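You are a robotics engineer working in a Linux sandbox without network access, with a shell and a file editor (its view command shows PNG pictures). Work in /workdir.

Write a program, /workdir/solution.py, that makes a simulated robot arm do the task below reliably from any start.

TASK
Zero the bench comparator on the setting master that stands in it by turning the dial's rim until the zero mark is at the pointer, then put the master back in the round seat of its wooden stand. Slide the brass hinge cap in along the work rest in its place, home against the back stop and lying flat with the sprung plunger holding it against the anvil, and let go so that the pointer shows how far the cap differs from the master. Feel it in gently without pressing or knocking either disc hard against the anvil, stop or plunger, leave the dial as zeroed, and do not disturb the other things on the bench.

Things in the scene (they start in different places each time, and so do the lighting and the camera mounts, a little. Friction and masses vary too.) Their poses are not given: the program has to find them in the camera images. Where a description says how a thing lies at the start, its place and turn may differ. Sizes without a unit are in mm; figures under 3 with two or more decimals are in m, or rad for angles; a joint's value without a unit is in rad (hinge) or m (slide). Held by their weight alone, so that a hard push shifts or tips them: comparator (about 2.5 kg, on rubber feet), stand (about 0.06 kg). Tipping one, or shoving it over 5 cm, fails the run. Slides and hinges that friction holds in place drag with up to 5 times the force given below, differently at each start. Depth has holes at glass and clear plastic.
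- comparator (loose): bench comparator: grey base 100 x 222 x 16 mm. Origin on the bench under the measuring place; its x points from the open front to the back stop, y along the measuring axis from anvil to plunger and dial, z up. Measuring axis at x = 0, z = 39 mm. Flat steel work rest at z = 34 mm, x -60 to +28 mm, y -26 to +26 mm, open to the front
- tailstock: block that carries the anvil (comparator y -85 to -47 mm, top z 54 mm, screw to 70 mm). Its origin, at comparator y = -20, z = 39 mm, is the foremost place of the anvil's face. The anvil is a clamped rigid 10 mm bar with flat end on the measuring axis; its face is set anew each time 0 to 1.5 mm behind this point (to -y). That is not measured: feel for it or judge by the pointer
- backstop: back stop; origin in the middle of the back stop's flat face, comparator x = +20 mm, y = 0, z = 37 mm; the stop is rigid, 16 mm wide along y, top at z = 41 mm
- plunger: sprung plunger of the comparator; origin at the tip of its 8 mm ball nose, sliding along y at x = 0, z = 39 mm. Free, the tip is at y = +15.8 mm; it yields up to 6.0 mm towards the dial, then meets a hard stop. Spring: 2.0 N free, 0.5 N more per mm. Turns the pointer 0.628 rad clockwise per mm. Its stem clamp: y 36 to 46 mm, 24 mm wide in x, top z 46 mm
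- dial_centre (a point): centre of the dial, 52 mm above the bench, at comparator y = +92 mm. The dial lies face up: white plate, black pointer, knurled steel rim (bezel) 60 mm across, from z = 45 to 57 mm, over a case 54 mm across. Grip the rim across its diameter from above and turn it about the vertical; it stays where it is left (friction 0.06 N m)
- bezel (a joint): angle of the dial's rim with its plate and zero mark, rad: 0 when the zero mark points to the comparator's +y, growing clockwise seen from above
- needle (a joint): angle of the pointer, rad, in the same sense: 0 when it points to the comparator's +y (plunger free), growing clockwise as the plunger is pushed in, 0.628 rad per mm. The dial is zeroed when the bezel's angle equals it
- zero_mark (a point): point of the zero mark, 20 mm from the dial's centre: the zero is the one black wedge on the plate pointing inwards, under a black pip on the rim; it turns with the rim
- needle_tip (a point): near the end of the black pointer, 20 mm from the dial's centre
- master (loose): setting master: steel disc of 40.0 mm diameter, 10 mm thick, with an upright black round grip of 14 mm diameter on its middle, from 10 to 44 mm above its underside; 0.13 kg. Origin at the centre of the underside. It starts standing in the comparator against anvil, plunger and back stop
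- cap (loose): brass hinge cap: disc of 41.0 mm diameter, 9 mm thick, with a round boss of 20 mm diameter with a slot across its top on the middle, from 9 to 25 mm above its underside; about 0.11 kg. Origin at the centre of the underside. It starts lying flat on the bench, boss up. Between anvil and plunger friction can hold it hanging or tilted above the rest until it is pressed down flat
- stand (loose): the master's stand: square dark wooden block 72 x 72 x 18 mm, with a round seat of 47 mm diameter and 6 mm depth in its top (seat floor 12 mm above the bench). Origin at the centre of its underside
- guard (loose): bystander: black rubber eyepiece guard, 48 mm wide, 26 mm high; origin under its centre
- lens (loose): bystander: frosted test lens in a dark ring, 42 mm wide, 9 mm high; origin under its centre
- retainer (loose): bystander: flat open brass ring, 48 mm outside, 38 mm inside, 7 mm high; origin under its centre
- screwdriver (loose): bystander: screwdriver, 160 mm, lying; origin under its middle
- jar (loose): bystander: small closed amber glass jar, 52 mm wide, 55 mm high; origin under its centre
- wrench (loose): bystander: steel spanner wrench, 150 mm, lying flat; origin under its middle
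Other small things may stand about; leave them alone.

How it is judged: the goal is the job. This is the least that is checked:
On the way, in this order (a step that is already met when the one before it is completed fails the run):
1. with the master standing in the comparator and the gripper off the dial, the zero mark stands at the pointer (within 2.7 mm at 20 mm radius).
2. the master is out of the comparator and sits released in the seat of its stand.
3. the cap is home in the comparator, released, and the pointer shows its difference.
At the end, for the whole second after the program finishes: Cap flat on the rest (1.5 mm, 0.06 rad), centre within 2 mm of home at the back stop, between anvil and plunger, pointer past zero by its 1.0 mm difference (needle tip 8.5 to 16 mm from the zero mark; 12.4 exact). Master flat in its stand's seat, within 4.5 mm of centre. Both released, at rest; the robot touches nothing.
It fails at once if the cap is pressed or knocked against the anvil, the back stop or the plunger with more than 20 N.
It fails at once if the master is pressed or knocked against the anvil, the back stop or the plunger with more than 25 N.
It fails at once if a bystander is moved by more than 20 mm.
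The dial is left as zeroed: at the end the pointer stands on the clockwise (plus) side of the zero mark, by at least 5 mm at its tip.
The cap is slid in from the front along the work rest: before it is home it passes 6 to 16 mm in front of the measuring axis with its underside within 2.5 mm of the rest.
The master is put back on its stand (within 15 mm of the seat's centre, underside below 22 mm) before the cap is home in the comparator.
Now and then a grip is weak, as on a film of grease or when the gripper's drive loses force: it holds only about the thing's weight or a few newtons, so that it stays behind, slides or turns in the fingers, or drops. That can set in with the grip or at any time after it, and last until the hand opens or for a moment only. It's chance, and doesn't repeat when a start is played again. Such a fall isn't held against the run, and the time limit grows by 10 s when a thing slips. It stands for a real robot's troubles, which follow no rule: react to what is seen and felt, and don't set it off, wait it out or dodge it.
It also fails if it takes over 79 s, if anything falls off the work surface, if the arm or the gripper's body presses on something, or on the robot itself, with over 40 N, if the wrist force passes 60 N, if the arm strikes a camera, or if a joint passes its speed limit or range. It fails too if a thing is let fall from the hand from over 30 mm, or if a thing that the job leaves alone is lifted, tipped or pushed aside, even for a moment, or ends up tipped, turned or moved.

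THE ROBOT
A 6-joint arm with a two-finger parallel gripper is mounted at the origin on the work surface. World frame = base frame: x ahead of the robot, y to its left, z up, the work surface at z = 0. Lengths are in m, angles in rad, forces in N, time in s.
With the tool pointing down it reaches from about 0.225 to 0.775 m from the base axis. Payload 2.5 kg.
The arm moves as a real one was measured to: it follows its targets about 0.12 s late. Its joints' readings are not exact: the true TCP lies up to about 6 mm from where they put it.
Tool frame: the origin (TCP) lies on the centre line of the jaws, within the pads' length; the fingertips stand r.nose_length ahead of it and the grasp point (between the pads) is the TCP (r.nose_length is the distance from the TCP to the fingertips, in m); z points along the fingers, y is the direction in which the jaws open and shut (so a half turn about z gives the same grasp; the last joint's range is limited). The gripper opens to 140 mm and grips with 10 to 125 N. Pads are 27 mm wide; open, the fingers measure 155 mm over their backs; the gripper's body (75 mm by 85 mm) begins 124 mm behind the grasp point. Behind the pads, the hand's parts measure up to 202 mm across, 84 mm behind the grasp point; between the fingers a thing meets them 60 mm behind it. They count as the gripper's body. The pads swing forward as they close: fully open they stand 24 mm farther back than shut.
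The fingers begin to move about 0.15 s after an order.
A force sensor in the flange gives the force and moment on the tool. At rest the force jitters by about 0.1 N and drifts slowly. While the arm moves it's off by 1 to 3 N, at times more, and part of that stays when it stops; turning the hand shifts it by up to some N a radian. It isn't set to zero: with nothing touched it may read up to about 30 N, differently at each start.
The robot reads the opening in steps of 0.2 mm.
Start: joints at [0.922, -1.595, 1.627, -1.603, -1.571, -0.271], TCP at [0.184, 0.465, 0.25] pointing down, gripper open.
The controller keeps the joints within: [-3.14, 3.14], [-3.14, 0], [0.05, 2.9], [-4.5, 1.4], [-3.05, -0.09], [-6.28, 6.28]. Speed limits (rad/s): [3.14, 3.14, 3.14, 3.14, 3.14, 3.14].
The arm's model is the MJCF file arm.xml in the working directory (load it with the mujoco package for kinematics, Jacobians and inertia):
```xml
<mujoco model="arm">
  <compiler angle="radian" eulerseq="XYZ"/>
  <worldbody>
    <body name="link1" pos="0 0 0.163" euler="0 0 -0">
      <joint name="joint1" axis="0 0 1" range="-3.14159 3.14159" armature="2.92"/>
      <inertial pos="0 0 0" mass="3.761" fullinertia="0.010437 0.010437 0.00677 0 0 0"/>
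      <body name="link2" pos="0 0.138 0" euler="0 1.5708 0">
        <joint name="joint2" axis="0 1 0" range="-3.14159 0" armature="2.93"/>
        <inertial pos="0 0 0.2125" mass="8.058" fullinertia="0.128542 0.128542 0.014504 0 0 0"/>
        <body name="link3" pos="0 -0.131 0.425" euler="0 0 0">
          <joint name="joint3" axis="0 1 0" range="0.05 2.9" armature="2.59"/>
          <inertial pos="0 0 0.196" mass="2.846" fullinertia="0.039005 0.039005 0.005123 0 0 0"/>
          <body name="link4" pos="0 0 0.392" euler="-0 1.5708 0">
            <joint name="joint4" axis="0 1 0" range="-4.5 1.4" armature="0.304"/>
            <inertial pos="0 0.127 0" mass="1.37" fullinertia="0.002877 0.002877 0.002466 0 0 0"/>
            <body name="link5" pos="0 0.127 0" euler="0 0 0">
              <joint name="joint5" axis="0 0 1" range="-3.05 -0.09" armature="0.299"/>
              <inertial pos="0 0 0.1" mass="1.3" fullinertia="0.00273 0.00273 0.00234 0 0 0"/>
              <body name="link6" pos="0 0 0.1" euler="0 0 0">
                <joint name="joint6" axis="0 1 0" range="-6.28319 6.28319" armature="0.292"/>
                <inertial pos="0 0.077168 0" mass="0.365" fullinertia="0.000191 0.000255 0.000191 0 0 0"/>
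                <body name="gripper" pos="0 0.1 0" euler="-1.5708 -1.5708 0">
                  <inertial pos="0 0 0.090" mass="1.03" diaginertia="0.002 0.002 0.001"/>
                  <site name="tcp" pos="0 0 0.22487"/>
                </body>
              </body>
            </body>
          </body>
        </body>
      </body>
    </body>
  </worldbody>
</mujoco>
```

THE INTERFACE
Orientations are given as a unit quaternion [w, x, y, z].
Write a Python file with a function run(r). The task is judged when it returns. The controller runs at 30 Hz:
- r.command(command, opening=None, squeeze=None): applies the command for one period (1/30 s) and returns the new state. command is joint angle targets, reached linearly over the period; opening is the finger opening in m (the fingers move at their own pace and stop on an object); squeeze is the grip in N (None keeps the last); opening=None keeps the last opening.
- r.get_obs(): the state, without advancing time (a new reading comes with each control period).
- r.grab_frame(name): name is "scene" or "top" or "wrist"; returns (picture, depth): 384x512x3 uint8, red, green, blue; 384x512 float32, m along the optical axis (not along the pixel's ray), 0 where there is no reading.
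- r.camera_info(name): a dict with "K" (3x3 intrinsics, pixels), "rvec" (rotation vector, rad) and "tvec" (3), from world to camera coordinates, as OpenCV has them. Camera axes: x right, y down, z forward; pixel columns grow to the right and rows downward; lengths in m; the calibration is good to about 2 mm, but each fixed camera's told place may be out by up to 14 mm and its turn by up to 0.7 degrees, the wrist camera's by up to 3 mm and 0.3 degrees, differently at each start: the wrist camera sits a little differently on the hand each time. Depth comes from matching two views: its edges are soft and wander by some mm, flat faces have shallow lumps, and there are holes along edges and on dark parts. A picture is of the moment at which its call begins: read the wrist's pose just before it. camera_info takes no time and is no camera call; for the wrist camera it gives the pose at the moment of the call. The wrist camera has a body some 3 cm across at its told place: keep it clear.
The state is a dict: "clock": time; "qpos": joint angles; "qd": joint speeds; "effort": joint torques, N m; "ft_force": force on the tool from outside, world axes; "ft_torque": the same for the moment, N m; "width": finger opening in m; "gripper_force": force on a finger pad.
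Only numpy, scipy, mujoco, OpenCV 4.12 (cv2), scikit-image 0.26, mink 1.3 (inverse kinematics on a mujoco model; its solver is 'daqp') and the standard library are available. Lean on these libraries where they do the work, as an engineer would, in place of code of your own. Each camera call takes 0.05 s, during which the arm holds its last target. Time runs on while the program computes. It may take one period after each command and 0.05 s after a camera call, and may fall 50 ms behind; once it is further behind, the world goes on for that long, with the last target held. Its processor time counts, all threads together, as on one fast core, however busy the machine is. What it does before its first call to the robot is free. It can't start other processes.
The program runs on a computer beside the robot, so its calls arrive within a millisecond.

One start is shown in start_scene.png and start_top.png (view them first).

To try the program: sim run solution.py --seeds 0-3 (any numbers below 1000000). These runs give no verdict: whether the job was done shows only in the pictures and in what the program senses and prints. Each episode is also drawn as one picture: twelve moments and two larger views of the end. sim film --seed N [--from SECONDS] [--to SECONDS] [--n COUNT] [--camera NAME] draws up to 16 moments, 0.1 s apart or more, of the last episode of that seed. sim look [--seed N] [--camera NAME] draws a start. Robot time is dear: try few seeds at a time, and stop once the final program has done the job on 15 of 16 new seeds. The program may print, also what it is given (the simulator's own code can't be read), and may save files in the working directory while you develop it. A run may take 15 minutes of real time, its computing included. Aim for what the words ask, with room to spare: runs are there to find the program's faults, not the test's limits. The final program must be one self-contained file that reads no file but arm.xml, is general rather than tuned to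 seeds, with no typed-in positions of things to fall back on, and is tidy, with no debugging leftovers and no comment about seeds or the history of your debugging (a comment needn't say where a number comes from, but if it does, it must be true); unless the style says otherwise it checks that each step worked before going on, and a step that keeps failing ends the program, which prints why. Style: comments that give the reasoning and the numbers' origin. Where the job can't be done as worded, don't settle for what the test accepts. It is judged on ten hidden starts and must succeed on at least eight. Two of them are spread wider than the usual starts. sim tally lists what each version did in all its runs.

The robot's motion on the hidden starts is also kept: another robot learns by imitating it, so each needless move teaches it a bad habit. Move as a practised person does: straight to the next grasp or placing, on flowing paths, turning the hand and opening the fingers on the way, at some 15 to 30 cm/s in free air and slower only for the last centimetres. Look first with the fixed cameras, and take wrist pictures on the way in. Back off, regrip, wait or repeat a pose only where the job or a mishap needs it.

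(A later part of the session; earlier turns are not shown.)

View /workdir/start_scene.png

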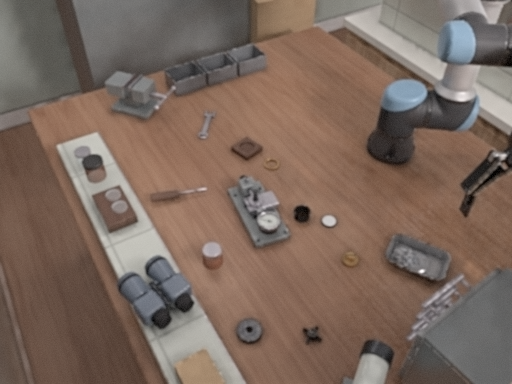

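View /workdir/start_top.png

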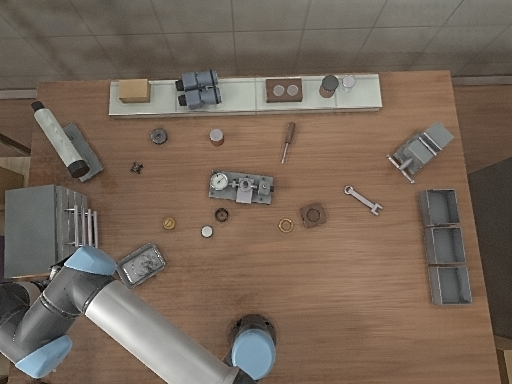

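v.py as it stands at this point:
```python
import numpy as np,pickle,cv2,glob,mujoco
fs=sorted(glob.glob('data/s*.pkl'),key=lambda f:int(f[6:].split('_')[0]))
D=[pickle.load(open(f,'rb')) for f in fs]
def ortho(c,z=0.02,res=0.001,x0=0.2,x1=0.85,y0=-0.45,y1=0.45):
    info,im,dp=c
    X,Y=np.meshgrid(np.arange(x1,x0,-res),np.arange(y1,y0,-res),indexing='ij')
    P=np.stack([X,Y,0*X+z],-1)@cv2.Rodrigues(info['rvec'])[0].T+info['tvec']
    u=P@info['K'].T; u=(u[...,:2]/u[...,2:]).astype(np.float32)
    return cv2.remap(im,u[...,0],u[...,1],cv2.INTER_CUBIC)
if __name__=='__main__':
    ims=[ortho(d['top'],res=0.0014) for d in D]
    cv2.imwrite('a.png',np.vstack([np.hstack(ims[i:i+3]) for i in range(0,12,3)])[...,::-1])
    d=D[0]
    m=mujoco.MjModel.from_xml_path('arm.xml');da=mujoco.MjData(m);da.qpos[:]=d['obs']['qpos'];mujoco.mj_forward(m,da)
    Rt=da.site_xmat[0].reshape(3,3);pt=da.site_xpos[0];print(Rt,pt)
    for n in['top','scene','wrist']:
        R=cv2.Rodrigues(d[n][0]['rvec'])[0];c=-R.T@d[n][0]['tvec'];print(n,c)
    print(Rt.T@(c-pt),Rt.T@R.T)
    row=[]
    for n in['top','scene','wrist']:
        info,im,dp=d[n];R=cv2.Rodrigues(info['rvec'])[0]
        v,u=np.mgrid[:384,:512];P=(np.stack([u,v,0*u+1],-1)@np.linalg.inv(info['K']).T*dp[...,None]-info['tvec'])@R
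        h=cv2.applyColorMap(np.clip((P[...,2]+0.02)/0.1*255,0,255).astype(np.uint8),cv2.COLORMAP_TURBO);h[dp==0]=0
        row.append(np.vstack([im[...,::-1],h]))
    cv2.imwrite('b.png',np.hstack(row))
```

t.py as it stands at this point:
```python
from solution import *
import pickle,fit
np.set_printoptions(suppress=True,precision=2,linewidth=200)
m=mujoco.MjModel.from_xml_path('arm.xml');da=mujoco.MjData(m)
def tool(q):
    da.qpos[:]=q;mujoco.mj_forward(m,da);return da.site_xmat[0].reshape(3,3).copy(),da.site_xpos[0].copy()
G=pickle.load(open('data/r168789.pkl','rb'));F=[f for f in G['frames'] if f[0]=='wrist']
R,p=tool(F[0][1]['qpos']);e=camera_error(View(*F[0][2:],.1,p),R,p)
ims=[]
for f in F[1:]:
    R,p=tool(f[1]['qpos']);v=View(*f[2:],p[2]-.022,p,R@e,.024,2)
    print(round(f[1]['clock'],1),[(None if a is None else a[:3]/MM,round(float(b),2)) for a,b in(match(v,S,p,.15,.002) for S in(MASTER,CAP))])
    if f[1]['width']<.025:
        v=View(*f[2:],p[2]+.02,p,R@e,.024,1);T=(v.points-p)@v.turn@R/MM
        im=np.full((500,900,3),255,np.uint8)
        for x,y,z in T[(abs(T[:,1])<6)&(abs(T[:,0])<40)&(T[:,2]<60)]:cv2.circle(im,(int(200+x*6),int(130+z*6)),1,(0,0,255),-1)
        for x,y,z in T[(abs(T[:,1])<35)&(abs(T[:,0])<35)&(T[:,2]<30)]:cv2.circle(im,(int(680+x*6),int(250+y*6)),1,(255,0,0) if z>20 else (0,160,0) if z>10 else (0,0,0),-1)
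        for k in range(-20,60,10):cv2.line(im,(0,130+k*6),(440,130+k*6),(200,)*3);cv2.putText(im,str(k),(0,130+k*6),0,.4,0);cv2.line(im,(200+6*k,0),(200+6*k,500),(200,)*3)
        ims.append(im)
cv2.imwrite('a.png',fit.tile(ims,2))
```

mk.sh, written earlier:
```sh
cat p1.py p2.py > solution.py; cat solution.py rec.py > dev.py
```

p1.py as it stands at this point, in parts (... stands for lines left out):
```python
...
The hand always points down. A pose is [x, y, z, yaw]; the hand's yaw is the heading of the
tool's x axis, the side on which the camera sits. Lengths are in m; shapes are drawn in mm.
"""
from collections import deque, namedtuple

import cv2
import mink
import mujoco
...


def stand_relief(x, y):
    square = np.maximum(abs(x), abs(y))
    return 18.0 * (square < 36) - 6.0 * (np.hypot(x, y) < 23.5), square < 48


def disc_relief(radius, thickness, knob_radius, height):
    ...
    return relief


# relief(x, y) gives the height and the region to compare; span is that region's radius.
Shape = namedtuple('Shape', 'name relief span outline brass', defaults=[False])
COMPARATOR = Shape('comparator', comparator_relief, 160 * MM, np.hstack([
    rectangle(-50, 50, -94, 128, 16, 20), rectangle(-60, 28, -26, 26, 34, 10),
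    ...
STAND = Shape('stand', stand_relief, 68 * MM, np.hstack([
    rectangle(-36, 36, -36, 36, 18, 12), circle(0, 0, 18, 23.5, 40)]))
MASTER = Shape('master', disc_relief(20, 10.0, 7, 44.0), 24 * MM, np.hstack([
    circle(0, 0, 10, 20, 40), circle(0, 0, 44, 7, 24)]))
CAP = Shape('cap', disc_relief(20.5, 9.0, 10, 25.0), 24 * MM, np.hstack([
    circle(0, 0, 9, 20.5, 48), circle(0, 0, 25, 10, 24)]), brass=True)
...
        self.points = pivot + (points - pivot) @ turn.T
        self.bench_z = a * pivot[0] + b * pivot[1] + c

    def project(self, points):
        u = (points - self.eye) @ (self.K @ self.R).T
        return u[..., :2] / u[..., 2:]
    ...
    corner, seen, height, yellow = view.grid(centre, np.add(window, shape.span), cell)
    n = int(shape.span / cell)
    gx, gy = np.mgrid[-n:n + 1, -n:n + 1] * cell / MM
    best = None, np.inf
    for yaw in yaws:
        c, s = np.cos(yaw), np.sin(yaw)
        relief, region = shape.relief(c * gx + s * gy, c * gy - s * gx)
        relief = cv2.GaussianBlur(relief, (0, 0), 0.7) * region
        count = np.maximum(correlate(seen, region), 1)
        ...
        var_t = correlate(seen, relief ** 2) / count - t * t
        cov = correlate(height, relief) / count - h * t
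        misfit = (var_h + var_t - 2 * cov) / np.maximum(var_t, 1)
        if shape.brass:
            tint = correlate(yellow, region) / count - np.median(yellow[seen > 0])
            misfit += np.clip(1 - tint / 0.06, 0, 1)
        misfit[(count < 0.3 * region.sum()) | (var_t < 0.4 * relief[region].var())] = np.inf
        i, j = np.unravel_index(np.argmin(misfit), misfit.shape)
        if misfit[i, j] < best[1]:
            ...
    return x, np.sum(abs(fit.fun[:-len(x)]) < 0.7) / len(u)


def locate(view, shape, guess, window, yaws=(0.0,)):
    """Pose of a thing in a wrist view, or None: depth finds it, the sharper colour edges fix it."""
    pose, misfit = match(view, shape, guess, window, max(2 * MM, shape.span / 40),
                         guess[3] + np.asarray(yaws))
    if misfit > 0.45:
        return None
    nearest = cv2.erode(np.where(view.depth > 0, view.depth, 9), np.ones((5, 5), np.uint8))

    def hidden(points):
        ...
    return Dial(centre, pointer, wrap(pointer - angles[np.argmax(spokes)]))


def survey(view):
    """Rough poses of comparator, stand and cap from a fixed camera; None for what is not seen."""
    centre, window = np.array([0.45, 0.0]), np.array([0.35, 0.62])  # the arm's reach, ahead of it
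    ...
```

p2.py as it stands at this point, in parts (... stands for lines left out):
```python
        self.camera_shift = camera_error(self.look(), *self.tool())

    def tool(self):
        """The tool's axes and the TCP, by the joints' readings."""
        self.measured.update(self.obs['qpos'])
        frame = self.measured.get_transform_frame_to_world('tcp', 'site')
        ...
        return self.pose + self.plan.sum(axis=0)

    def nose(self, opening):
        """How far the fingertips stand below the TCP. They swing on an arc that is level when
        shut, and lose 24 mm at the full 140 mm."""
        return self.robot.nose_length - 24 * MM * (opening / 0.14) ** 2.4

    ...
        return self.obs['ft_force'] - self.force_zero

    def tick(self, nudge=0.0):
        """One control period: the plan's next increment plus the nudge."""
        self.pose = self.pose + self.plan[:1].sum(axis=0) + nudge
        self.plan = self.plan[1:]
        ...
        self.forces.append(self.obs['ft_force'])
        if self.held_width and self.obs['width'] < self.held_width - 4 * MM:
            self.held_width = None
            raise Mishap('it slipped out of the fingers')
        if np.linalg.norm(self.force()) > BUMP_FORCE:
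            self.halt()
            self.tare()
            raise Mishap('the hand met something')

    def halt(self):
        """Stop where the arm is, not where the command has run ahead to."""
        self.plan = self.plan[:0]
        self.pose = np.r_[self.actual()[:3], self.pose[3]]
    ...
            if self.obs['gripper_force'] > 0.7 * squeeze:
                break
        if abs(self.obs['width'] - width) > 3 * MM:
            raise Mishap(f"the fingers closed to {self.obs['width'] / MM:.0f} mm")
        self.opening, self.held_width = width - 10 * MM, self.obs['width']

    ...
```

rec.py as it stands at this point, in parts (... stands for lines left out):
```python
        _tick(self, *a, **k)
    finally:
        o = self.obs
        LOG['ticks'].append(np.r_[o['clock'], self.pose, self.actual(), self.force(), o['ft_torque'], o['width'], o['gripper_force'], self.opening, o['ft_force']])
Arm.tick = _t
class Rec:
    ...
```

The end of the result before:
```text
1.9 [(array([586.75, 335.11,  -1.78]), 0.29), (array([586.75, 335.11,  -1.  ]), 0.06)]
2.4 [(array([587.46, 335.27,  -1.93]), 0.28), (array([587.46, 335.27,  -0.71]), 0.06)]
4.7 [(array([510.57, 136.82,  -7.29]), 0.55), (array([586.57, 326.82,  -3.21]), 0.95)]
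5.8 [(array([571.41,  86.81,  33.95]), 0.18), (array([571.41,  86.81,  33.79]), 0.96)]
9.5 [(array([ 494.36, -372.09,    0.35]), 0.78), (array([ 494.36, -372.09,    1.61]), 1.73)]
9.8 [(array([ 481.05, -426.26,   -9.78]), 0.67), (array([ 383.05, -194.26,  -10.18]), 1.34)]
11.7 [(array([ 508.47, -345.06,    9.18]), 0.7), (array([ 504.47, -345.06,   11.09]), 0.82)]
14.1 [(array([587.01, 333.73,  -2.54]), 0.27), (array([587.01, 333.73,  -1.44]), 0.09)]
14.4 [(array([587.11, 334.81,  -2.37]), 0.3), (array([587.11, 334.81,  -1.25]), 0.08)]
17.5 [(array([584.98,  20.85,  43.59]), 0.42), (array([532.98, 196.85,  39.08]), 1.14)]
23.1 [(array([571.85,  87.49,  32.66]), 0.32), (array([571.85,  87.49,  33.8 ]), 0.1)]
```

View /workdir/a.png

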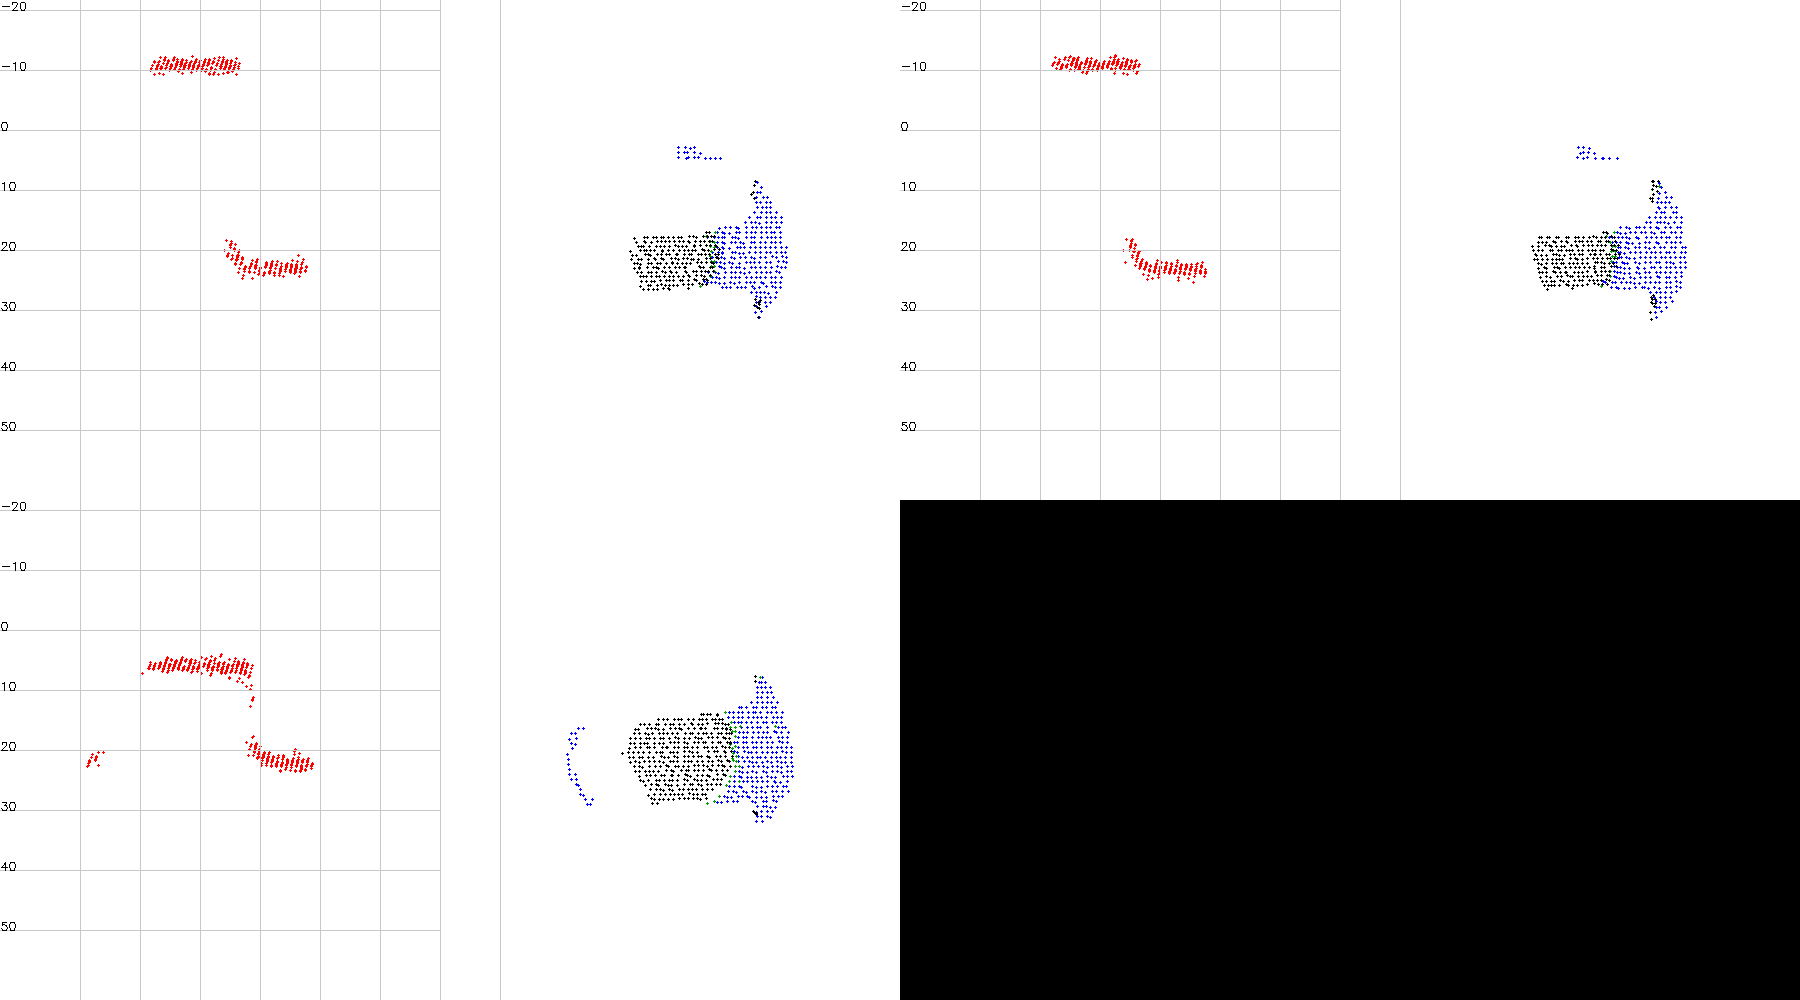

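```bash
cd /workdir; python - <<'E'
s=open('p1.py').read()
def rep(a,b):
    global s
    assert s.count(a)==1,a
    s=s.replace(a,b)
rep("from collections import deque, namedtuple\n","from collections import deque, namedtuple\nfrom copy import copy\n")
rep('''    def project(self''','''    def below(self, ceiling):
        """The same view without the points above a lower ceiling."""
        view, keep = copy(self), self.points[:, 2] < ceiling
        view.points, view.colours = self.points[keep], self.colours[keep]
        return view

    def project(self''')
rep('''        if shape.brass:
            tint = correlate(yellow, region) / count - np.median(yellow[seen > 0])
            misfit += np.clip(1 - tint / 0.06, 0, 1)
''','''        if shape.brass is not None:
            tint = correlate(yellow, region) / count - np.median(yellow[seen > 0])
            misfit += np.clip(1 - tint / 0.06 if shape.brass else tint / 0.06 - 1.5, 0, 1)
''')
rep("defaults=[False])","defaults=[None])")
rep("circle(0, 0, 44, 7, 24)]))","circle(0, 0, 44, 7, 24)]), brass=False)")
rep("span is that region's radius.","span is that region's radius.\n# The two discs are alike in relief, so their colour counts too.")
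rep('''    square = np.maximum(abs(x), abs(y))
    return 18.0 * (square < 36) - 6.0 * (np.hypot(x, y) < 23.5), square < 48
''','''    """The seat is left out, since the master may be standing in it."""
    square = np.maximum(abs(x), abs(y))
    return 18.0 * (square < 36), (square < 48) & (np.hypot(x, y) > 24)
''')
rep("def locate(view, shape, guess, window, yaws=(0.0,)):","def locate(view, shape, guess, window, yaws=(0.0,), worst=0.45):")
rep('''    if misfit > 0.45:
        return None
''','''    if misfit > worst:
        return None
    if abs(pose[2] - view.bench_z) < 4 * MM:
        pose[2] = view.bench_z  # it stands on the bench, whose height is known far better
''')
rep('''    best = None, np.inf
''','''    best = None, np.inf
    if not seen.any():
        return best
''')
a=s.index("def survey")
s=s[:a]+'''def search(view, shape):
    """Rough pose of a thing anywhere ahead of the arm in a fixed camera's view, or None."""
    # Coarser cells for the larger things; the comparator's open front faces the arm, more or less.
    cell, degrees = {'comparator': (8 * MM, range(-90, 91, 6)),
                     'stand': (6 * MM, range(0, 90, 15))}.get(shape.name, (4 * MM, [0]))
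    pose, misfit = match(view, shape, np.array([0.45, 0]), (0.35, 0.62), cell, np.radians(degrees))
    return pose - [0, 0, view.bench_z, 0] if misfit < 0.7 else None
'''
open('p1.py','w').write(s)
E
cat > p2.py <<'E'


# ---------------------------------------------------------------- the arm

# The hand is really turned this far anticlockwise of where the joints put it. Measured by
# matching the bench's grain between wrist pictures (0.022 and 0.028 rad in two flights).
HAND_ROLL = 0.024
CRUISE = 0.28  # m/s in free air
TURN_RATE = 1.2  # rad/s
BUMP_FORCE = 25.0  # N; an unplanned touch, well under the 40 N and 60 N limits
UP = np.array([0.0, 0.0, 1.0, 0.0])


def stroke(delta, speed=CRUISE, ramp=0.45):
    """Pose increments, one per period, of a move at steady speed with smooth ends."""
    steady = max(np.linalg.norm(delta[:3]) / speed, abs(delta[3]) / TURN_RATE)
    profile = np.convolve(np.ones(int(steady / DT) + 1), np.hanning(round(ramp / DT) + 2)[1:-1])
    return np.outer(profile / profile.sum(), delta)


def give(force, slack):
    """This period's step with a force, for what it exceeds the slack by.

    The contacts are about 10 N/mm stiff, so 0.4 mm/s per N eases a load in a quarter of a
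    second: twice the arm's lag, slow enough not to swing.
    """
    return (force - np.clip(force, -slack, slack)) * 0.4 * MM * DT


class Arm:
    """Moves the downward-pointing hand by adding up strokes, so that they blend."""

    def __init__(self, robot):
        model = mujoco.MjModel.from_xml_path('arm.xml')
        self.commanded, self.measured = mink.Configuration(model), mink.Configuration(model)
        self.task = mink.FrameTask('tcp', 'site', position_cost=1.0, orientation_cost=1.0)
        self.robot, self.obs = robot, robot.get_obs()
        self.commanded.update(self.obs['qpos'])
        self.pose = self.actual()  # the last commanded pose
        self.plan = np.zeros((0, 4))  # pose increments still to come
        self.opening, self.squeeze = self.obs['width'], None
        self.held_width = None
        self.forces = deque([self.obs['ft_force']], maxlen=4)
        self.tare()
        self.camera_shift = np.zeros(3)
        self.camera_shift = camera_error(self.look(), *self.tool())

    def tool(self):
        """The tool's axes and the TCP, by the joints' readings."""
        self.measured.update(self.obs['qpos'])
        frame = self.measured.get_transform_frame_to_world('tcp', 'site')
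        return frame.rotation().as_matrix(), frame.translation()

    def actual(self):
        axes, tcp = self.tool()
        return np.r_[tcp, np.arctan2(axes[1, 0], axes[0, 0]) + HAND_ROLL]

    def goal(self):
        return self.pose + self.plan.sum(axis=0)

    def nose(self, opening=0.0):
        """How far the fingertips stand below the TCP. They swing on an arc that is level when
        shut and loses 24 mm at the full 140 mm."""
        return self.robot.nose_length - 24 * MM * (opening / 0.14) ** 2.4

    def look(self):
        """A wrist view of all that lies below the fingertips."""
        self.obs = self.robot.get_obs()
        axes, tcp = self.tool()
        info = self.robot.camera_info('wrist')
        return View(info, *self.robot.grab_frame('wrist'), tcp[2] - self.nose(self.obs['width']),
                    tcp, axes @ self.camera_shift, HAND_ROLL, stride=2)

    def tare(self):
        """The force sensor wanders with every move, so it is zeroed shortly before each touch."""
        self.force_zero = np.mean(self.forces, axis=0)

    def force(self):
        """The force on the hand, with a zero moment added so that it lines up with a pose."""
        return np.r_[self.obs['ft_force'] - self.force_zero, 0]

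    def tick(self, nudge=0.0):
        """One control period: the plan's next increment plus the nudge."""
        step = self.plan[:1].sum(axis=0)
        self.pose, self.plan = self.pose + step + nudge, self.plan[1:]
        down = mink.SO3.from_rpy_radians(np.pi, 0, self.pose[3] - HAND_ROLL)
        self.task.set_target(mink.SE3.from_rotation_and_translation(down, self.pose[:3]))
        for _ in range(2):
            change = mink.solve_ik(self.commanded, [self.task], 1.0, 'daqp', damping=1e-6)
            self.commanded.integrate_inplace(change, 1.0)
        self.obs = self.robot.command(self.commanded.q, self.opening, self.squeeze)
        self.forces.append(self.obs['ft_force'])
        if self.held_width and self.obs['width'] < self.held_width - 4 * MM:
            self.held_width = None
            self.plan = np.outer(np.linspace(1, 0, 7)[1:], step)  # brake smoothly
            raise Mishap('it slipped out of the fingers')
        if np.linalg.norm(self.force()) > BUMP_FORCE:
            away = self.force() / np.linalg.norm(self.force())
            self.halt()
            self.add(stroke(3 * MM * away, ramp=0.15))
            self.tare()
            raise Mishap('the hand met something')

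    def halt(self):
        """Stop where the arm is, not where the command has run ahead to."""
        self.plan = self.plan[:0]
        self.pose = np.r_[self.actual()[:3], self.pose[3]]

    def add(self, steps, delay=0):
        plan = np.zeros((max(delay + len(steps), len(self.plan)), 4))
        plan[delay:delay + len(steps)] += steps
        plan[:len(self.plan)] += self.plan
        self.plan = plan

    def aim(self, goal, **timing):
        """Plan to move sideways to above the goal and to turn to its yaw."""
        self.add(stroke((goal - self.goal()) * [1, 1, 0, 1], **timing))

    def rise(self, z):
        """Plan to go up to this height, unless the plan already ends higher."""
        self.add(stroke(UP * max(z - self.goal()[2], 0)))

    def run(self, within=0.0):
        """Follow the plan to its end, or until it ends less than this far off sideways."""
        while len(self.plan) and np.hypot(*self.plan[:, :2].sum(axis=0)) >= within:
            self.tick()

    def run_up_to(self, z):
        while len(self.plan) and self.pose[2] < z:
            self.tick()

    def lower(self, z, gate, speed=0.15):
        """Go down to z, blending with the sideways move so that it is all but done at the
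        height of the gate. Stops and returns False if the hand touches something first."""
        steps = stroke(UP * (z - self.goal()[2]), speed)
        left = np.cumsum(self.plan[::-1, :2], axis=0)[::-1]
        to_line_up = np.sum(np.hypot(*left.T) > 2 * MM)
        to_gate = np.sum(self.goal()[2] + np.cumsum(steps[:, 2]) > gate)
        self.add(steps, max(to_line_up - to_gate, 0))
        self.tare()
        while len(self.plan):
            self.tick()
            if self.force()[2] > 7.0:  # the sensor is off by up to 3 N while the arm moves
                self.halt()
                return False
        return True

    def feel_down(self, reach, force=4.0, speed=8 * MM):
        """Creep down until something bears this force; False if nothing does within reach."""
        for _ in range(round(reach / speed / DT)):
            if self.force()[2] > force:
                self.pose[2] = self.actual()[2]
                return True
            self.tick(-UP * speed * DT)
        return False

    def grip(self, width, squeeze):
        """Close on a thing of this width at 6 cm/s, so as not to knock it."""
        self.squeeze = squeeze
        self.tare()
        shut = width - 10 * MM
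        for _ in range(round(0.8 / DT)):
            self.opening = max(self.opening - 0.06 * DT, shut)
            self.tick()
            if self.obs['gripper_force'] > 0.7 * squeeze:
                break
        if abs(self.obs['width'] - width) > 3 * MM:
            raise Mishap(f"the fingers closed to {self.obs['width'] / MM:.0f} mm")
        self.opening, self.held_width = shut, self.obs['width']

    def release(self, opening):
        """Open, slowly at first so that a sprung thing can follow, until the pads are clear."""
        start, self.held_width = self.obs['width'], None
        for step in range(1, round(1.0 / DT)):
            self.opening = min(start + step * MM, opening) if step <= 3 else opening
            self.tick()
            if self.obs['width'] > min(start + 4 * MM, opening - MM):
                break
        self.opening = opening


# ---------------------------------------------------------------- the job

# knob, top: diameter and height of what the fingers take hold of.
Part = namedtuple('Part', 'shape radius thickness knob top')
MASTER_PART = Part(MASTER, 20 * MM, 10 * MM, 14 * MM, 44 * MM)
CAP_PART = Part(CAP, 20.5 * MM, 9 * MM, 20 * MM, 25 * MM)

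TRIES = 5
TIP_GAP = 3 * MM  # fingertips above a disc: a deep grip, with room for the error in height
HEADROOM = 15 * MM  # over things passed on the way; low, so that a dropped disc stays upright
DISC_OPENING, DIAL_OPENING = 36 * MM, 74 * MM  # 7 mm or more to spare on either side
# N. Ample for the discs' 1.3 N and the plunger's drag; the rim needs up to 5 N of friction per pad.
DISC_SQUEEZE, DIAL_SQUEEZE = 22.0, 40.0
LANDING_X = -30 * MM  # the cap is set down here: wholly on the rest, 15 mm short of the plunger
CAP_HOME_X = STOP_X - CAP_PART.radius
# Pointer travel with the anvil at its foremost. The drawing gives 4.2 mm; comparing the pointer
# with where the camera sees the master gives this.
MASTER_TRAVEL = 3.5 * MM


class Job:
    def __init__(self, robot):
        self.robot = robot
        self.top_view = self.fixed_view('top')
        self.comparator, self.stand, cap = (
            self.search(shape, self.top_view) for shape in (COMPARATOR, STAND, CAP))
        self.top_comparator = self.comparator
        self.discs = {'cap': cap}  # where each disc was last known to stand
        self.arm = Arm(robot)
        self.master_pointer = None  # the pointer's angle on the master
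        self.grasp_turn = 0.0

    # ---- looking

    def fixed_view(self, name):
        # Nothing to be found is taller than 78 mm; the ceiling keeps the arm itself out.
        return View(self.robot.camera_info(name), *self.robot.grab_frame(name), ceiling=0.13)

    def search(self, shape, top_view):
        pose = search(top_view, shape)
        if pose is None:
            pose = search(self.fixed_view('scene'), shape)
        if pose is None:
            raise GiveUp(f'neither fixed camera shows the {shape.name} standing upright')
        return pose

    def from_top(self, pose):
        """A top-camera pose less that camera's error, which shows on the comparator."""
        return pose + (self.comparator - self.top_comparator) * [1, 1, 1, 0]

    def clear_height(self, goal):
        """A height that clears all that the top camera saw between the hand and the goal."""
        points = self.top_view.points
        points = points[np.hypot(*(points[:, :2] - self.top_comparator[:2]).T) > 25 * MM]  # master
        xy = points[:, :2] + self.from_top(np.zeros(4))[:2] - self.arm.pose[:2]
        way = (goal - self.arm.pose)[:2]
        along = np.clip(xy @ way / max(way @ way, 1e-9), 0, 1)
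        near = np.hypot(*(xy - along[:, None] * way).T) < 45 * MM  # a disc's radius, and to spare
        tallest = points[near, 2].max(initial=0) - self.top_view.bench_z
        return self.comparator[2] + tallest + HEADROOM

    def home_in(self, sight, what, distances=(0.09, 0.025)):
        """Finish the planned move, looking on the way and steering to what sight(view) returns."""
        seen = False
        for distance in distances:
            self.arm.run(within=distance)
            goal = sight(self.arm.look())
            if goal is not None:
                self.arm.aim(goal, ramp=0.35)
                seen = True
        if not seen:
            raise Mishap(f'the {what} is not in sight')

    def see_comparator(self, view, window=6 * MM, yaws=(0.0,)):
        pose = locate(view, COMPARATOR, self.comparator, window, yaws)
        if pose is not None:
            self.comparator = pose
        return pose is not None

    def see_stand(self, view):
        pose = locate(view.below(self.stand[2] + 26 * MM), STAND, self.stand, 25 * MM,
                      np.radians([-8, 0, 8]))
        if pose is not None:
            self.stand = pose
        return pose is not None

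    def slide_in_hand(self, view, part, floor):
        """How far the held disc has moved forward and down in the fingers, by its front edge."""
        points = view.points[view.points[:, 2] > floor] - self.arm.actual()[:3]
        x, y = rot(-self.arm.actual()[3]) @ points[:, :2].T
        strip = (abs(y) < 5 * MM) & (abs(x) < 2 * part.radius)
        if strip.sum() < 6:
            return 0.0, 0.0
        front = x[strip].max()
        top = np.median(points[strip & (x > front - 6 * MM), 2])
        # Dropping the smeared depth at edges trims about 2.5 mm off the disc.
        slide = np.array([front + 2.5 * MM - part.radius, -top - self.arm.nose() - TIP_GAP])
        print('inhand', slide / MM)
        return slide * (abs(slide) > 2.5 * MM)  # anything less is the camera's noise

    # ---- handling the discs

    def holding(self, part, pose, lift=0.0):
        """The hand's pose when it holds a disc that stands this far above the pose."""
        z = pose[2] + lift + part.thickness + TIP_GAP + self.arm.nose(part.knob)
        return np.r_[pose[:2], z, self.comparator[3]]

    def on_rest(self, part, x):
        """Where a disc is slid along the rest: just off the anvil, against the plunger."""
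        anvil_back = max(MASTER_TRAVEL - self.master_pointer / DIAL_GAIN, 0)
        touching = part.radius - MASTER_PART.radius - anvil_back
        # The cap leaves the plunger 0.8 mm of travel, plus the anvil's setting: aim for the middle.
        return offset(self.comparator, x, touching + (0.8 * MM + anvil_back) / 2, REST_Z)

    def in_gauge(self, pose):
        x, y, z = local(self.comparator, pose)
        return LANDING_X - 10 * MM < x < 5 * MM and abs(y) < 5 * MM and abs(z - REST_Z) < 5 * MM

    def free_turn(self, view, part, pose):
        """The least turn of the hand with which the fingers come down beside nothing else."""
        xy = view.points[view.points[:, 2] > pose[2] + part.thickness + TIP_GAP, :2] - pose[:2]
        xy = xy[np.hypot(*xy.T) > part.radius]
        fingers = np.array([27 * MM, DISC_OPENING + 15 * MM]) / 2 + 3 * MM
        return min((0.0, 0.5, -0.5, 1.0, -1.0, 1.57), key=lambda turn: max(
            2, np.all(abs(xy @ rot(self.comparator[3] + turn)) < fingers, axis=1).sum()))

    def go_to_disc(self, part):
        """Bring the open hand over a disc, measuring the disc's place on the way."""
        arm, name = self.arm, part.shape.name

        def sight(view):
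            pose = locate(view, part.shape, self.discs[name], 25 * MM)
            if pose is None:
                return None
            if self.in_gauge(pose):
                pose[2] = self.comparator[2] + REST_Z
            self.discs[name], self.grasp_turn = pose, self.free_turn(view, part, pose)
            return offset(self.holding(part, pose), yaw=self.grasp_turn)
        pose = self.discs[name]
        height = max(self.clear_height(pose), pose[2] + part.top + HEADROOM) + arm.nose()
        arm.rise(height)
        arm.run_up_to(height - 30 * MM)
        arm.aim(self.holding(part, pose))
        self.home_in(sight, name, (0.08, 0.015))

    def take(self, part):
        """Come down on the disc below the hand, grip it, and draw it out if it is in the gauge."""
        arm, pose = self.arm, self.discs[part.shape.name]
        gate = max(pose[2] + part.top + 3 * MM, self.clear_height(pose) - HEADROOM) + arm.nose()
        if not arm.lower(self.holding(part, pose)[2], gate):
            raise Mishap('the fingers landed on something')
        arm.grip(part.knob, DISC_SQUEEZE)
        # 15 mm in front of the axis the plunger has let go.
        draw = -20 * MM - local(self.comparator, pose)[0]
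        if self.in_gauge(pose) and draw < 0:
            arm.add(stroke(offset(arm.goal(), x=draw, z=MM) - arm.goal(), speed=0.06, ramp=0.3))
            arm.run(within=7 * MM)

    def carry(self, part, pose):
        """Lift the held disc and set off towards the pose."""
        height = self.holding(part, np.r_[pose[:2], self.clear_height(pose)])[2]
        self.arm.rise(height)
        self.arm.run_up_to(height - 25 * MM)  # the rest of the lift overlaps the start of the way
        self.arm.aim(self.holding(part, pose))

    def set_down(self, part, pose, sag):
        """Lower the held disc until it bears; return how far above the expected height that is."""
        arm, z = self.arm, self.holding(part, pose)[2]
        gate = self.holding(part, np.r_[pose[:2], self.clear_height(pose) - HEADROOM], sag)[2]
        if arm.lower(z + sag + 2.5 * MM, gate, speed=0.13):
            # Zeroed anew at the end of the descent, unless the disc has begun to bear already.
            if arm.force()[2] < 2.5:
                arm.tare()
            if not arm.feel_down(sag + 7 * MM):
                raise Mishap('nothing is felt under the disc')
        return arm.pose[2] - z

    def let_go(self, part):
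        """Open, and go up until the wrist camera sees the whole disc below the fingertips."""
        arm = self.arm
        arm.release(DISC_OPENING)
        clear = arm.pose[2] + part.top - part.thickness + 4 * MM
        arm.rise(clear + 25 * MM)
        while len(arm.plan) and arm.actual()[2] < clear:
            arm.tick()

    def find_again(self, part):
        """After a mishap, look for a disc around the hand, or failing that over the whole bench."""
        arm = self.arm
        here = arm.actual()
        arm.release(DISC_OPENING)
        arm.rise(self.comparator[2] + 0.11 + arm.nose())
        arm.run()
        # The hand hides what lies behind it, so the second look is from farther back and higher.
        for back in (False, True):
            if back:
                arm.add(stroke(offset(arm.pose, x=-0.09, z=0.05) - arm.pose))
                arm.run()
            view = arm.look()
            self.see_comparator(view)
            pose = locate(view, part.shape, here, 0.25 if back else 0.15, worst=0.3)
            if pose is not None:
                break
        else:
            pose = self.from_top(self.search(part.shape, self.fixed_view('top')))
        self.discs[part.shape.name] = pose

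    # ---- the three steps

    def zero_dial(self):
        arm = self.arm
        turn = 0.8  # rad; about what the hand starts with, and a middling turn of the rim

        def at_dial(tips):
            return offset(self.comparator, y=DIAL_Y, z=tips + arm.nose(60 * MM), yaw=turn)

        def sight(view):
            return at_dial(0) if self.see_comparator(view, 40 * MM, np.radians([-4, 0, 4])) else None
        # The fingertips keep above the master's 78 mm until the wrist camera has found the dial.
        arm.opening = DIAL_OPENING
        arm.add(stroke(at_dial(0.095) - arm.goal(), ramp=0.6))
        self.home_in(sight, 'comparator', (0.11, 0.02))
        if not arm.lower(at_dial(RIM_BOTTOM + TIP_GAP)[2], at_dial(RIM_TOP + 15 * MM)[2], 0.12):
            raise Mishap('the fingers landed on something')
        # The fingers start 0.15 s after the order, which leaves time for a close reading.
        arm.opening -= 4 * MM
        arm.tick()
        dial = read_dial(arm.look(), self.comparator)
        print('dial', dial, local(self.comparator, dial.centre) / MM)
        for _ in range(TRIES):
            dial = self.turn_rim(dial)
            if abs(dial.reading) < 0.05:
                break

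        # Check with the hand off the dial, on the way to the master.
        self.master_pointer = dial.pointer
        arm.rise(self.comparator[2] + REST_Z + MASTER_PART.top + HEADROOM + arm.nose())
        arm.run_up_to(at_dial(RIM_TOP + 5 * MM)[2])
        arm.opening = DISC_OPENING
        arm.aim(self.holding(MASTER_PART, self.on_rest(MASTER_PART, 0)))
        arm.run(within=10 * MM)
        view = arm.look()
        self.see_comparator(view)
        dial = read_dial(view, self.comparator)
        seen = locate(view, MASTER, self.comparator, 6 * MM)
        print('check', dial, 'anvil', (dial.pointer / DIAL_GAIN - MASTER_TRAVEL) / MM, 'master', None if seen is None else local(self.comparator, seen) / MM)
        if abs(dial.reading) > 0.09:  # 1.8 mm at the tip
            raise Mishap(f'the pointer stands {dial.reading:.2f} rad off the zero mark')
        self.discs['master'] = self.on_rest(MASTER_PART, 0)
        arm.aim(self.holding(MASTER_PART, self.discs['master']), ramp=0.3)

    def turn_rim(self, dial):
        """Grip the rim, turn it by the dial's reading and let go; return the new reading."""
        arm = self.arm
        # Turn back first if the rim's turn would bring the hand far round (after a slip, say).
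        end = arm.pose[3] - dial.reading - self.comparator[3]
        if abs(end) > 1.0:
            arm.add(stroke(np.array([0, 0, 0, np.clip(-end, -1.5, 1.5)])))
            arm.run()
        arm.grip(60 * MM, DIAL_SQUEEZE)
        for _ in range(2):
            asked = dial.reading
            arm.add(stroke(np.array([0, 0, 0, -asked]), ramp=0.4))
            # Yield to the rim, so that the turn is about the dial's axis and the base stays put.
            while len(arm.plan) or abs(arm.actual()[3] - arm.pose[3]) > 0.01:
                arm.tick(give(arm.force(), 3.0))
            dial = read_dial(arm.look(), self.comparator)
            print('turned', dial)
            if not 0.05 <= abs(dial.reading) < 0.3 * abs(asked):
                break  # zeroed, or the rim did not follow and needs a fresh grip
        arm.release(DIAL_OPENING)
        return dial

    def stow_master(self):
        arm, part = self.arm, MASTER_PART
        slide = np.zeros(2)

        def above_seat():
            return offset(self.holding(part, self.stand), x=-slide[0])

        def sight(view):
            slide[:] = self.slide_in_hand(view, part, self.stand[2] + 30 * MM)
            return above_seat() if self.see_stand(view) else None
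        self.carry(part, self.stand)
        self.home_in(sight, 'stand')
        early = self.set_down(part, offset(self.stand, z=SEAT_Z), slide[1])
        self.let_go(part)
        view = arm.look()
        self.see_stand(view)
        seat = offset(self.stand, z=SEAT_Z)
        pose = locate(view, MASTER, seat, 12 * MM)
        print('seat', early / MM, None if pose is None else local(seat, pose) / MM)
        # The seat allows 3.5 mm; a disc caught on its lip is at least 3 mm higher at the middle.
        if pose is None or np.hypot(*(pose - seat)[:2]) > 4.2 * MM or pose[2] - seat[2] > 2.8 * MM:
            raise Mishap('the master is not lying in its seat')

    def gauge_cap(self):
        arm, part = self.arm, CAP_PART
        slide = np.zeros(2)

        def landing():
            return self.on_rest(part, LANDING_X - slide[0])

        def sight(view):
            underside = arm.actual()[2] - self.holding(part, np.zeros(4))[2]
            slide[:] = self.slide_in_hand(view, part, underside - 8 * MM)
            seen = self.see_comparator(view.below(underside))
            return self.holding(part, landing()) if seen else None
        if not self.in_gauge(arm.pose - UP * self.holding(part, np.zeros(4))[2]):
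            self.carry(part, landing())
            self.home_in(sight, 'comparator', (0.02,))
        early = self.set_down(part, landing(), slide[1])
        print('rest', early / MM, arm.obs['clock'])
        if early > 1.5 * MM or slide.any():
            arm.release(DISC_OPENING)
            raise Mishap('the cap has moved in the fingers')
        self.slide_home()
        # Friction at anvil and plunger could leave it hanging, so it is pressed flat.
        arm.feel_down(2.5 * MM, force=5.0, speed=5 * MM)
        self.let_go(part)
        arm.run()

        view = arm.look()
        self.see_comparator(view)
        dial = read_dial(view, self.comparator)
        home = self.on_rest(part, CAP_HOME_X)
        pose = locate(view, CAP, home, 10 * MM)
        print('end', dial, dial.pointer - self.master_pointer, None if pose is None else local(home, pose) / MM)
        if pose is None or abs(local(home, pose)[0]) > 1.6 * MM or pose[2] - home[2] > 2.5 * MM:
            raise Mishap('the cap is not lying at the back stop')
        difference = dial.reading / DIAL_GAIN
        if abs(difference - 2 * (part.radius - MASTER_PART.radius)) > 0.25 * MM:
            raise Mishap(f'the pointer shows {difference / MM:+.2f} mm')
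        print(f'Done: the cap gauges {difference / MM:+.2f} mm against the master.')

    def slide_home(self):
        """Slide the held cap along the rest until the back stop is felt."""
        arm = self.arm
        ahead, left = (offset(self.comparator, *xy) - self.comparator for xy in ((1, 0), (0, 1)))
        arm.add(stroke(UP * 0.5 * MM, ramp=0.1))  # just takes the load off the rest
        arm.run()
        for _ in range(4):
            arm.tick()
        arm.tare()
        speed, drag = 0.0, 0.0
        for _ in range(round(8.0 / DT)):
            to_go = CAP_HOME_X - local(self.comparator, arm.actual())[0]
            push = -arm.force() @ ahead
            # Sliding past anvil and plunger drags by some 3 N; the stop shows as a rise over that.
            if to_go > 2.5 * MM:
                drag += 0.3 * (push - drag)
            if push > min(max(drag, 0) + 3.5, 10.0) and to_go < 2.5 * MM or push > 10.0:
                arm.pose += ahead * ((arm.actual() - arm.pose) @ ahead)
                break
            if to_go < -3.5 * MM:
                break
            # The plunger alone pushes with up to 4.6 N. Outside -6 to +1 N the anvil or the
            # plunger's hard stop is in the way: yield sideways, and slow down meanwhile.
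            side = arm.force() @ left + 2.5
            wanted = np.clip(2.5 * (to_go - 2 * MM), 4 * MM, 35 * MM)
            wanted *= np.clip(1 - (abs(side) - 4.5) / 3, 0.2, 1)
            speed = min(wanted, speed + 0.15 * DT)
            arm.tick(ahead * speed * DT + left * give(side, 3.5))
        print('stop', to_go / MM, push, drag, side - 2.5, local(self.on_rest(CAP_PART, 0), arm.pose)[1] / MM, arm.obs['clock'])
        if abs(to_go) > 2.5 * MM:
            arm.release(DISC_OPENING)
            raise Mishap('the back stop was not felt where it should be')

    # ---- the whole

    def back_off(self):
        """Get clear, and to where the wrist camera sees more."""
        arm = self.arm
        arm.rise(max(arm.goal()[2] + 20 * MM, self.comparator[2] + 0.095 + arm.nose()))
        arm.run()
        arm.aim(offset(arm.pose, x=-50 * MM))
        arm.run()

    def set_zero(self):
        for _ in range(TRIES):
            try:
                return self.zero_dial()
            except Mishap as mishap:
                print(f'Zeroing: {mishap}.')
                self.arm.release(DIAL_OPENING)
                self.back_off()
        raise GiveUp(f'zeroing the dial failed {TRIES} times')

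    def move_disc(self, part, deliver, above_it):
        """Fetch a disc and deliver it, finding it again whenever it is lost on the way."""
        arm = self.arm
        for attempt in range(TRIES):
            try:
                if arm.held_width is None:
                    if attempt:
                        self.find_again(part)
                    if attempt or not above_it:
                        self.go_to_disc(part)
                    self.take(part)
                elif attempt:
                    self.back_off()
                return deliver()
            except Mishap as mishap:
                print(f'Moving the {part.shape.name}: {mishap}.', arm.obs['clock'])
        raise GiveUp(f'moving the {part.shape.name} failed {TRIES} times')

    def run(self):
        self.set_zero()
        self.stand, self.discs['cap'] = self.from_top(self.stand), self.from_top(self.discs['cap'])
        self.move_disc(MASTER_PART, self.stow_master, above_it=True)
        self.move_disc(CAP_PART, self.gauge_cap, above_it=False)


def run(r):
    try:
        Job(r).run()
    except (GiveUp, Mishap) as reason:
        print(f'Stopped: {reason}.')
E
sed -i 's/o\[.ft_torque.\], o\[.width.\]/o["ft_torque"], o["width"]/; s/self.force(), o/self.force()[:3], o/' rec.py; sh mk.sh
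cat > t.py <<'E'
from solution import *
from v import D
for d in D:
  for cam in('top','scene'):
    v=View(*d[cam],.13);o=[]
    for S,c,dg in((STAND,.006,range(0,90,15)),(CAP,.004,[0]),(MASTER,.004,[0])):
        p,e=match(v,S,np.array([.45,0]),(.35,.62),c,np.radians(dg))
        w=copy(v);k=np.hypot(*(v.points[:,:2]-p[:2]).T)>.05;w.points,w.colours=v.points[k],v.colours[k]
        p2,e2=match(w,S,np.array([.45,0]),(.35,.62),c,np.radians(dg))
        o.append('%s %.2f next %s %.2f'%((p[:3]*1e3).astype(int),e,(p2[:3]*1e3).astype(int),e2))
    print(cam[:3],' | '.join(o))
E
python t.py; sim run dev.py --seeds 2-3
```

```text
top [ 504 -342   -3] 0.24 next [210 473   0] 0.50 | [578 339  -5] 0.22 next [570  87  29] 0.65 | [570  87  30] 0.18 next [578 339  -4] 0.31
sce [ 510 -354   -2] 0.27 next [714 317 -11] 0.55 | [594 323  -5] 0.20 next [802 344  27] 0.86 | [578  79  31] 0.26 next [594 323  -4] 0.29
top [408 299   4] 0.26 next [726 323  -1] 0.54 | [ 406 -356    5] 0.13 next [ 622 -212   45] 0.84 | [ 638 -152   39] 0.13 next [574 588   0] 0.50
sce [384 287   7] 0.27 next [198 485   6] 0.50 | [ 382 -360    5] 0.49 next [606 551  14] 0.99 | [302 468   1] 0.25 next [466 527   2] 0.36
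top [654 209   2] 0.26 next [192 450   4] 0.45 | [ 490 -260    1] 0.22 next [418 211   0] 1.19 | [426   8  36] 0.13 next [ 486 -260    1] 0.45
sce [642 209  -3] 0.17 next [708 329 -11] 0.52 | [ 486 -256   -5] 0.30 next [418 211  -9] 1.11 | [418  12  30] 0.27 next [ 486 -256   -4] 0.37
top [594 323  -8] 0.22 next [714 323 -13] 0.55 | [ 446 -312  -12] 0.15 next [650 604   0] 0.92 | [526  36  27] 0.31 next [178 428   0] 0.58
sce [594 323   3] 0.18 next [324  77   0] 0.54 | [ 454 -316    1] 0.38 next [802  63  38] 1.09 | [530  32  37] 0.14 next [350 492  -1] 0.20
top [ 576 -306  -10] 0.24 next [720 323 -16] 0.55 | [650 176 -10] 0.22 next [602 404 -16] 1.22 | [526 111  26] 0.12 next [514  44  33] 0.47
sce [ 582 -306    3] 0.23 next [714 323  -2] 0.50 | [653 180   1] 0.15 next [382 168  -4] 1.18 | [530 111  39] 0.19 next [653 180   2] 0.27
top [ 594 -264    9] 0.31 next [720 323   4] 0.51 | [506 244   8] 0.21 next [610 -20  52] 1.06 | [618  44  45] 0.21 next [506 244   8] 0.27
sce [ 582 -258   -5] 0.33 next [ 576 -276   -8] 0.47 | [494 244  -4] 0.14 next [590 -16  33] 0.88 | [602  44  31] 0.29 next [494 248  -3] 0.31
top [ 444 -366    0] 0.19 next [708 335  -4] 0.58 | [450 184   0] 0.19 next [802 472  36] 1.26 | [574  44  37] 0.23 next [450 184   1] 0.27
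sce [ 462 -378   10] 0.28 next [498 515   5] 0.50 | [462 180   4] 0.25 next [802 388  39] 1.29 | [586  40  43] 0.25 next [358 496   3] 0.37
top [ 438 -384   -3] 0.23 next [588 576   0] 0.56 | [474 436  -5] 0.18 next [ 546 -160   40] 0.78 | [554 -95  33] 0.16 next [ 546 -160   41] 0.41
sce [ 438 -372    3] 0.41 next [702 323  -2] 0.54 | [482 440   2] 0.22 next [562  -8  41] 0.81 | [478 496  -4] 0.31 next [194 476  -2] 0.32
top [408 275   7] 0.28 next [714 317   1] 0.49 | [ 398 -368    6] 0.14 next [502 120  43] 0.93 | [510  12  42] 0.23 next [598 396   0] 0.51
sce [408 281  -1] 0.31 next [714 323  -7] 0.49 | [ 398 -364    0] 0.31 next [494  99  36] 1.07 | [510  24  31] 0.20 next [278 476 -11] 0.31
top [624 203   1] 0.32 next [726 329  -4] 0.53 | [ 374 -432    1] 0.16 next [486  36  39] 1.14 | [486  36  40] 0.28 next [494 -32  42] 0.40
sce [594 191   0] 0.30 next [702 317  -7] 0.51 | [ 350 -448   -1] 0.59 next [798  59  34] 0.67 | [462  20  31] 0.25 next [262 468 -10] 0.36
top [ 462 -306   -1] 0.25 next [708 323  -6] 0.55 | [422 376  -2] 0.19 next [482 -36  41] 0.81 | [494  32  34] 0.31 next [422 376   0] 0.47
sce [ 468 -318   -1] 0.29 next [714 317  -7] 0.41 | [422 368  -4] 0.19 next [482 -40  37] 0.99 | [422 368  -3] 0.27 next [350 484  -8] 0.31
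top [ 570 -198   -3] 0.20 next [720 311  -8] 0.51 | [546 296  -1] 0.19 next [486 -56  37] 0.78 | [498  12  32] 0.29 next [486 -56  38] 0.42
sce [ 558 -186    4] 0.33 next [708 329  -4] 0.48 | [538 312   1] 0.16 next [798  67  36] 0.78 | [538 312   2] 0.28 next [486  20  38] 0.31
seed 2: ran (22.58 s, 0.12 s of it while the program computed)
  peaks (forces smoothed over 0.04 s; joint_speed as a share of its limit): {'wrist_N': 10.08, 'joint_speed': 0.37}
  printed:
    dial Dial(centre=array([ 0.626,  0.136, -0.001, -0.199]), pointer=np.float64(1.7339478615553576), reading=np.float64(0.7129302491386751)) [-1.223 91.298  0.   ]
    turned Dial(centre=array([ 0.626,  0.137, -0.001, -0.199]), pointer=np.float64(1.7361894858142919), reading=np.float64(-0.00041311992006587417))
    check Dial(centre=array([ 0.626,  0.136, -0.001, -0.203]), pointer=np.float64(1.7330605511123665), reading=np.float64(0.00518459163798024)) anvil -0.740349440903875 master None
    inhand [ 1.188 -0.343]
    inhand [1.096 0.083]
    seat -0.1164424918750212 [-2.46  -0.045  0.935]
    inhand [ 0.715 -0.07 ]
    rest 0.38492782870457043 17.8
    stop -0.3405130408962911 6.634601399272897 2.333941390200052 0.008534939391463325 0.0017275134948314121 20.1667
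    end Dial(centre=array([ 0.626,  0.138, -0.001, -0.198]), pointer=np.float64(2.34610187447073), reading=np.float64(0.6182259149963438)) 0.6099123886564382 [-0.066 -0.712  0.978]
    Done: the cap gauges +0.98 mm against the master.
    data/r173052.pkl
seed 3: ran (22.92 s, 0.22 s of it while the program computed)
  peaks (forces smoothed over 0.04 s; joint_speed as a share of its limit): {'wrist_N': 13.88, 'joint_speed': 0.44}
  printed:
    dial Dial(centre=array([ 0.413,  0.101, -0.   ,  0.049]), pointer=np.float64(2.1934643050348006), reading=np.float64(1.120086815058288)) [-1.005 90.922  0.   ]
    turned Dial(centre=array([ 0.413,  0.101, -0.   ,  0.049]), pointer=np.float64(2.1956242660537213), reading=np.float64(-0.003490591459133885))
    check Dial(centre=array([ 0.413,  0.101, -0.   ,  0.043]), pointer=np.float64(2.1957282349123135), reading=np.float64(-0.0033866226005416777)) anvil -0.0036174603307110795 master None
    inhand [ 1.601 -0.094]
    inhand [ 0.861 -0.262]
    seat -0.09780457403600618 [ 0.978 -3.118  2.005]
    inhand [ 1.889 -0.129]
    rest 0.42444958302684244 18.0167
    stop -0.6084260060565564 6.545815764929962 2.490804859905521 -2.4345892437869074 0.02367118175838185 20.4167
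    end Dial(centre=array([ 0.413,  0.102, -0.   ,  0.046]), pointer=np.float64(2.796773291671607), reading=np.float64(0.5976584341587516)) 0.6011490256178855 [-0.701 -0.326  0.985]
    Done: the cap gauges +0.95 mm against the master.
    data/r172977.pkl
seed 2 drawn, picture: /workdir/pics/film_19_2.png
seed 3 drawn, picture: /workdir/pics/film_19_3.png
2 run
```

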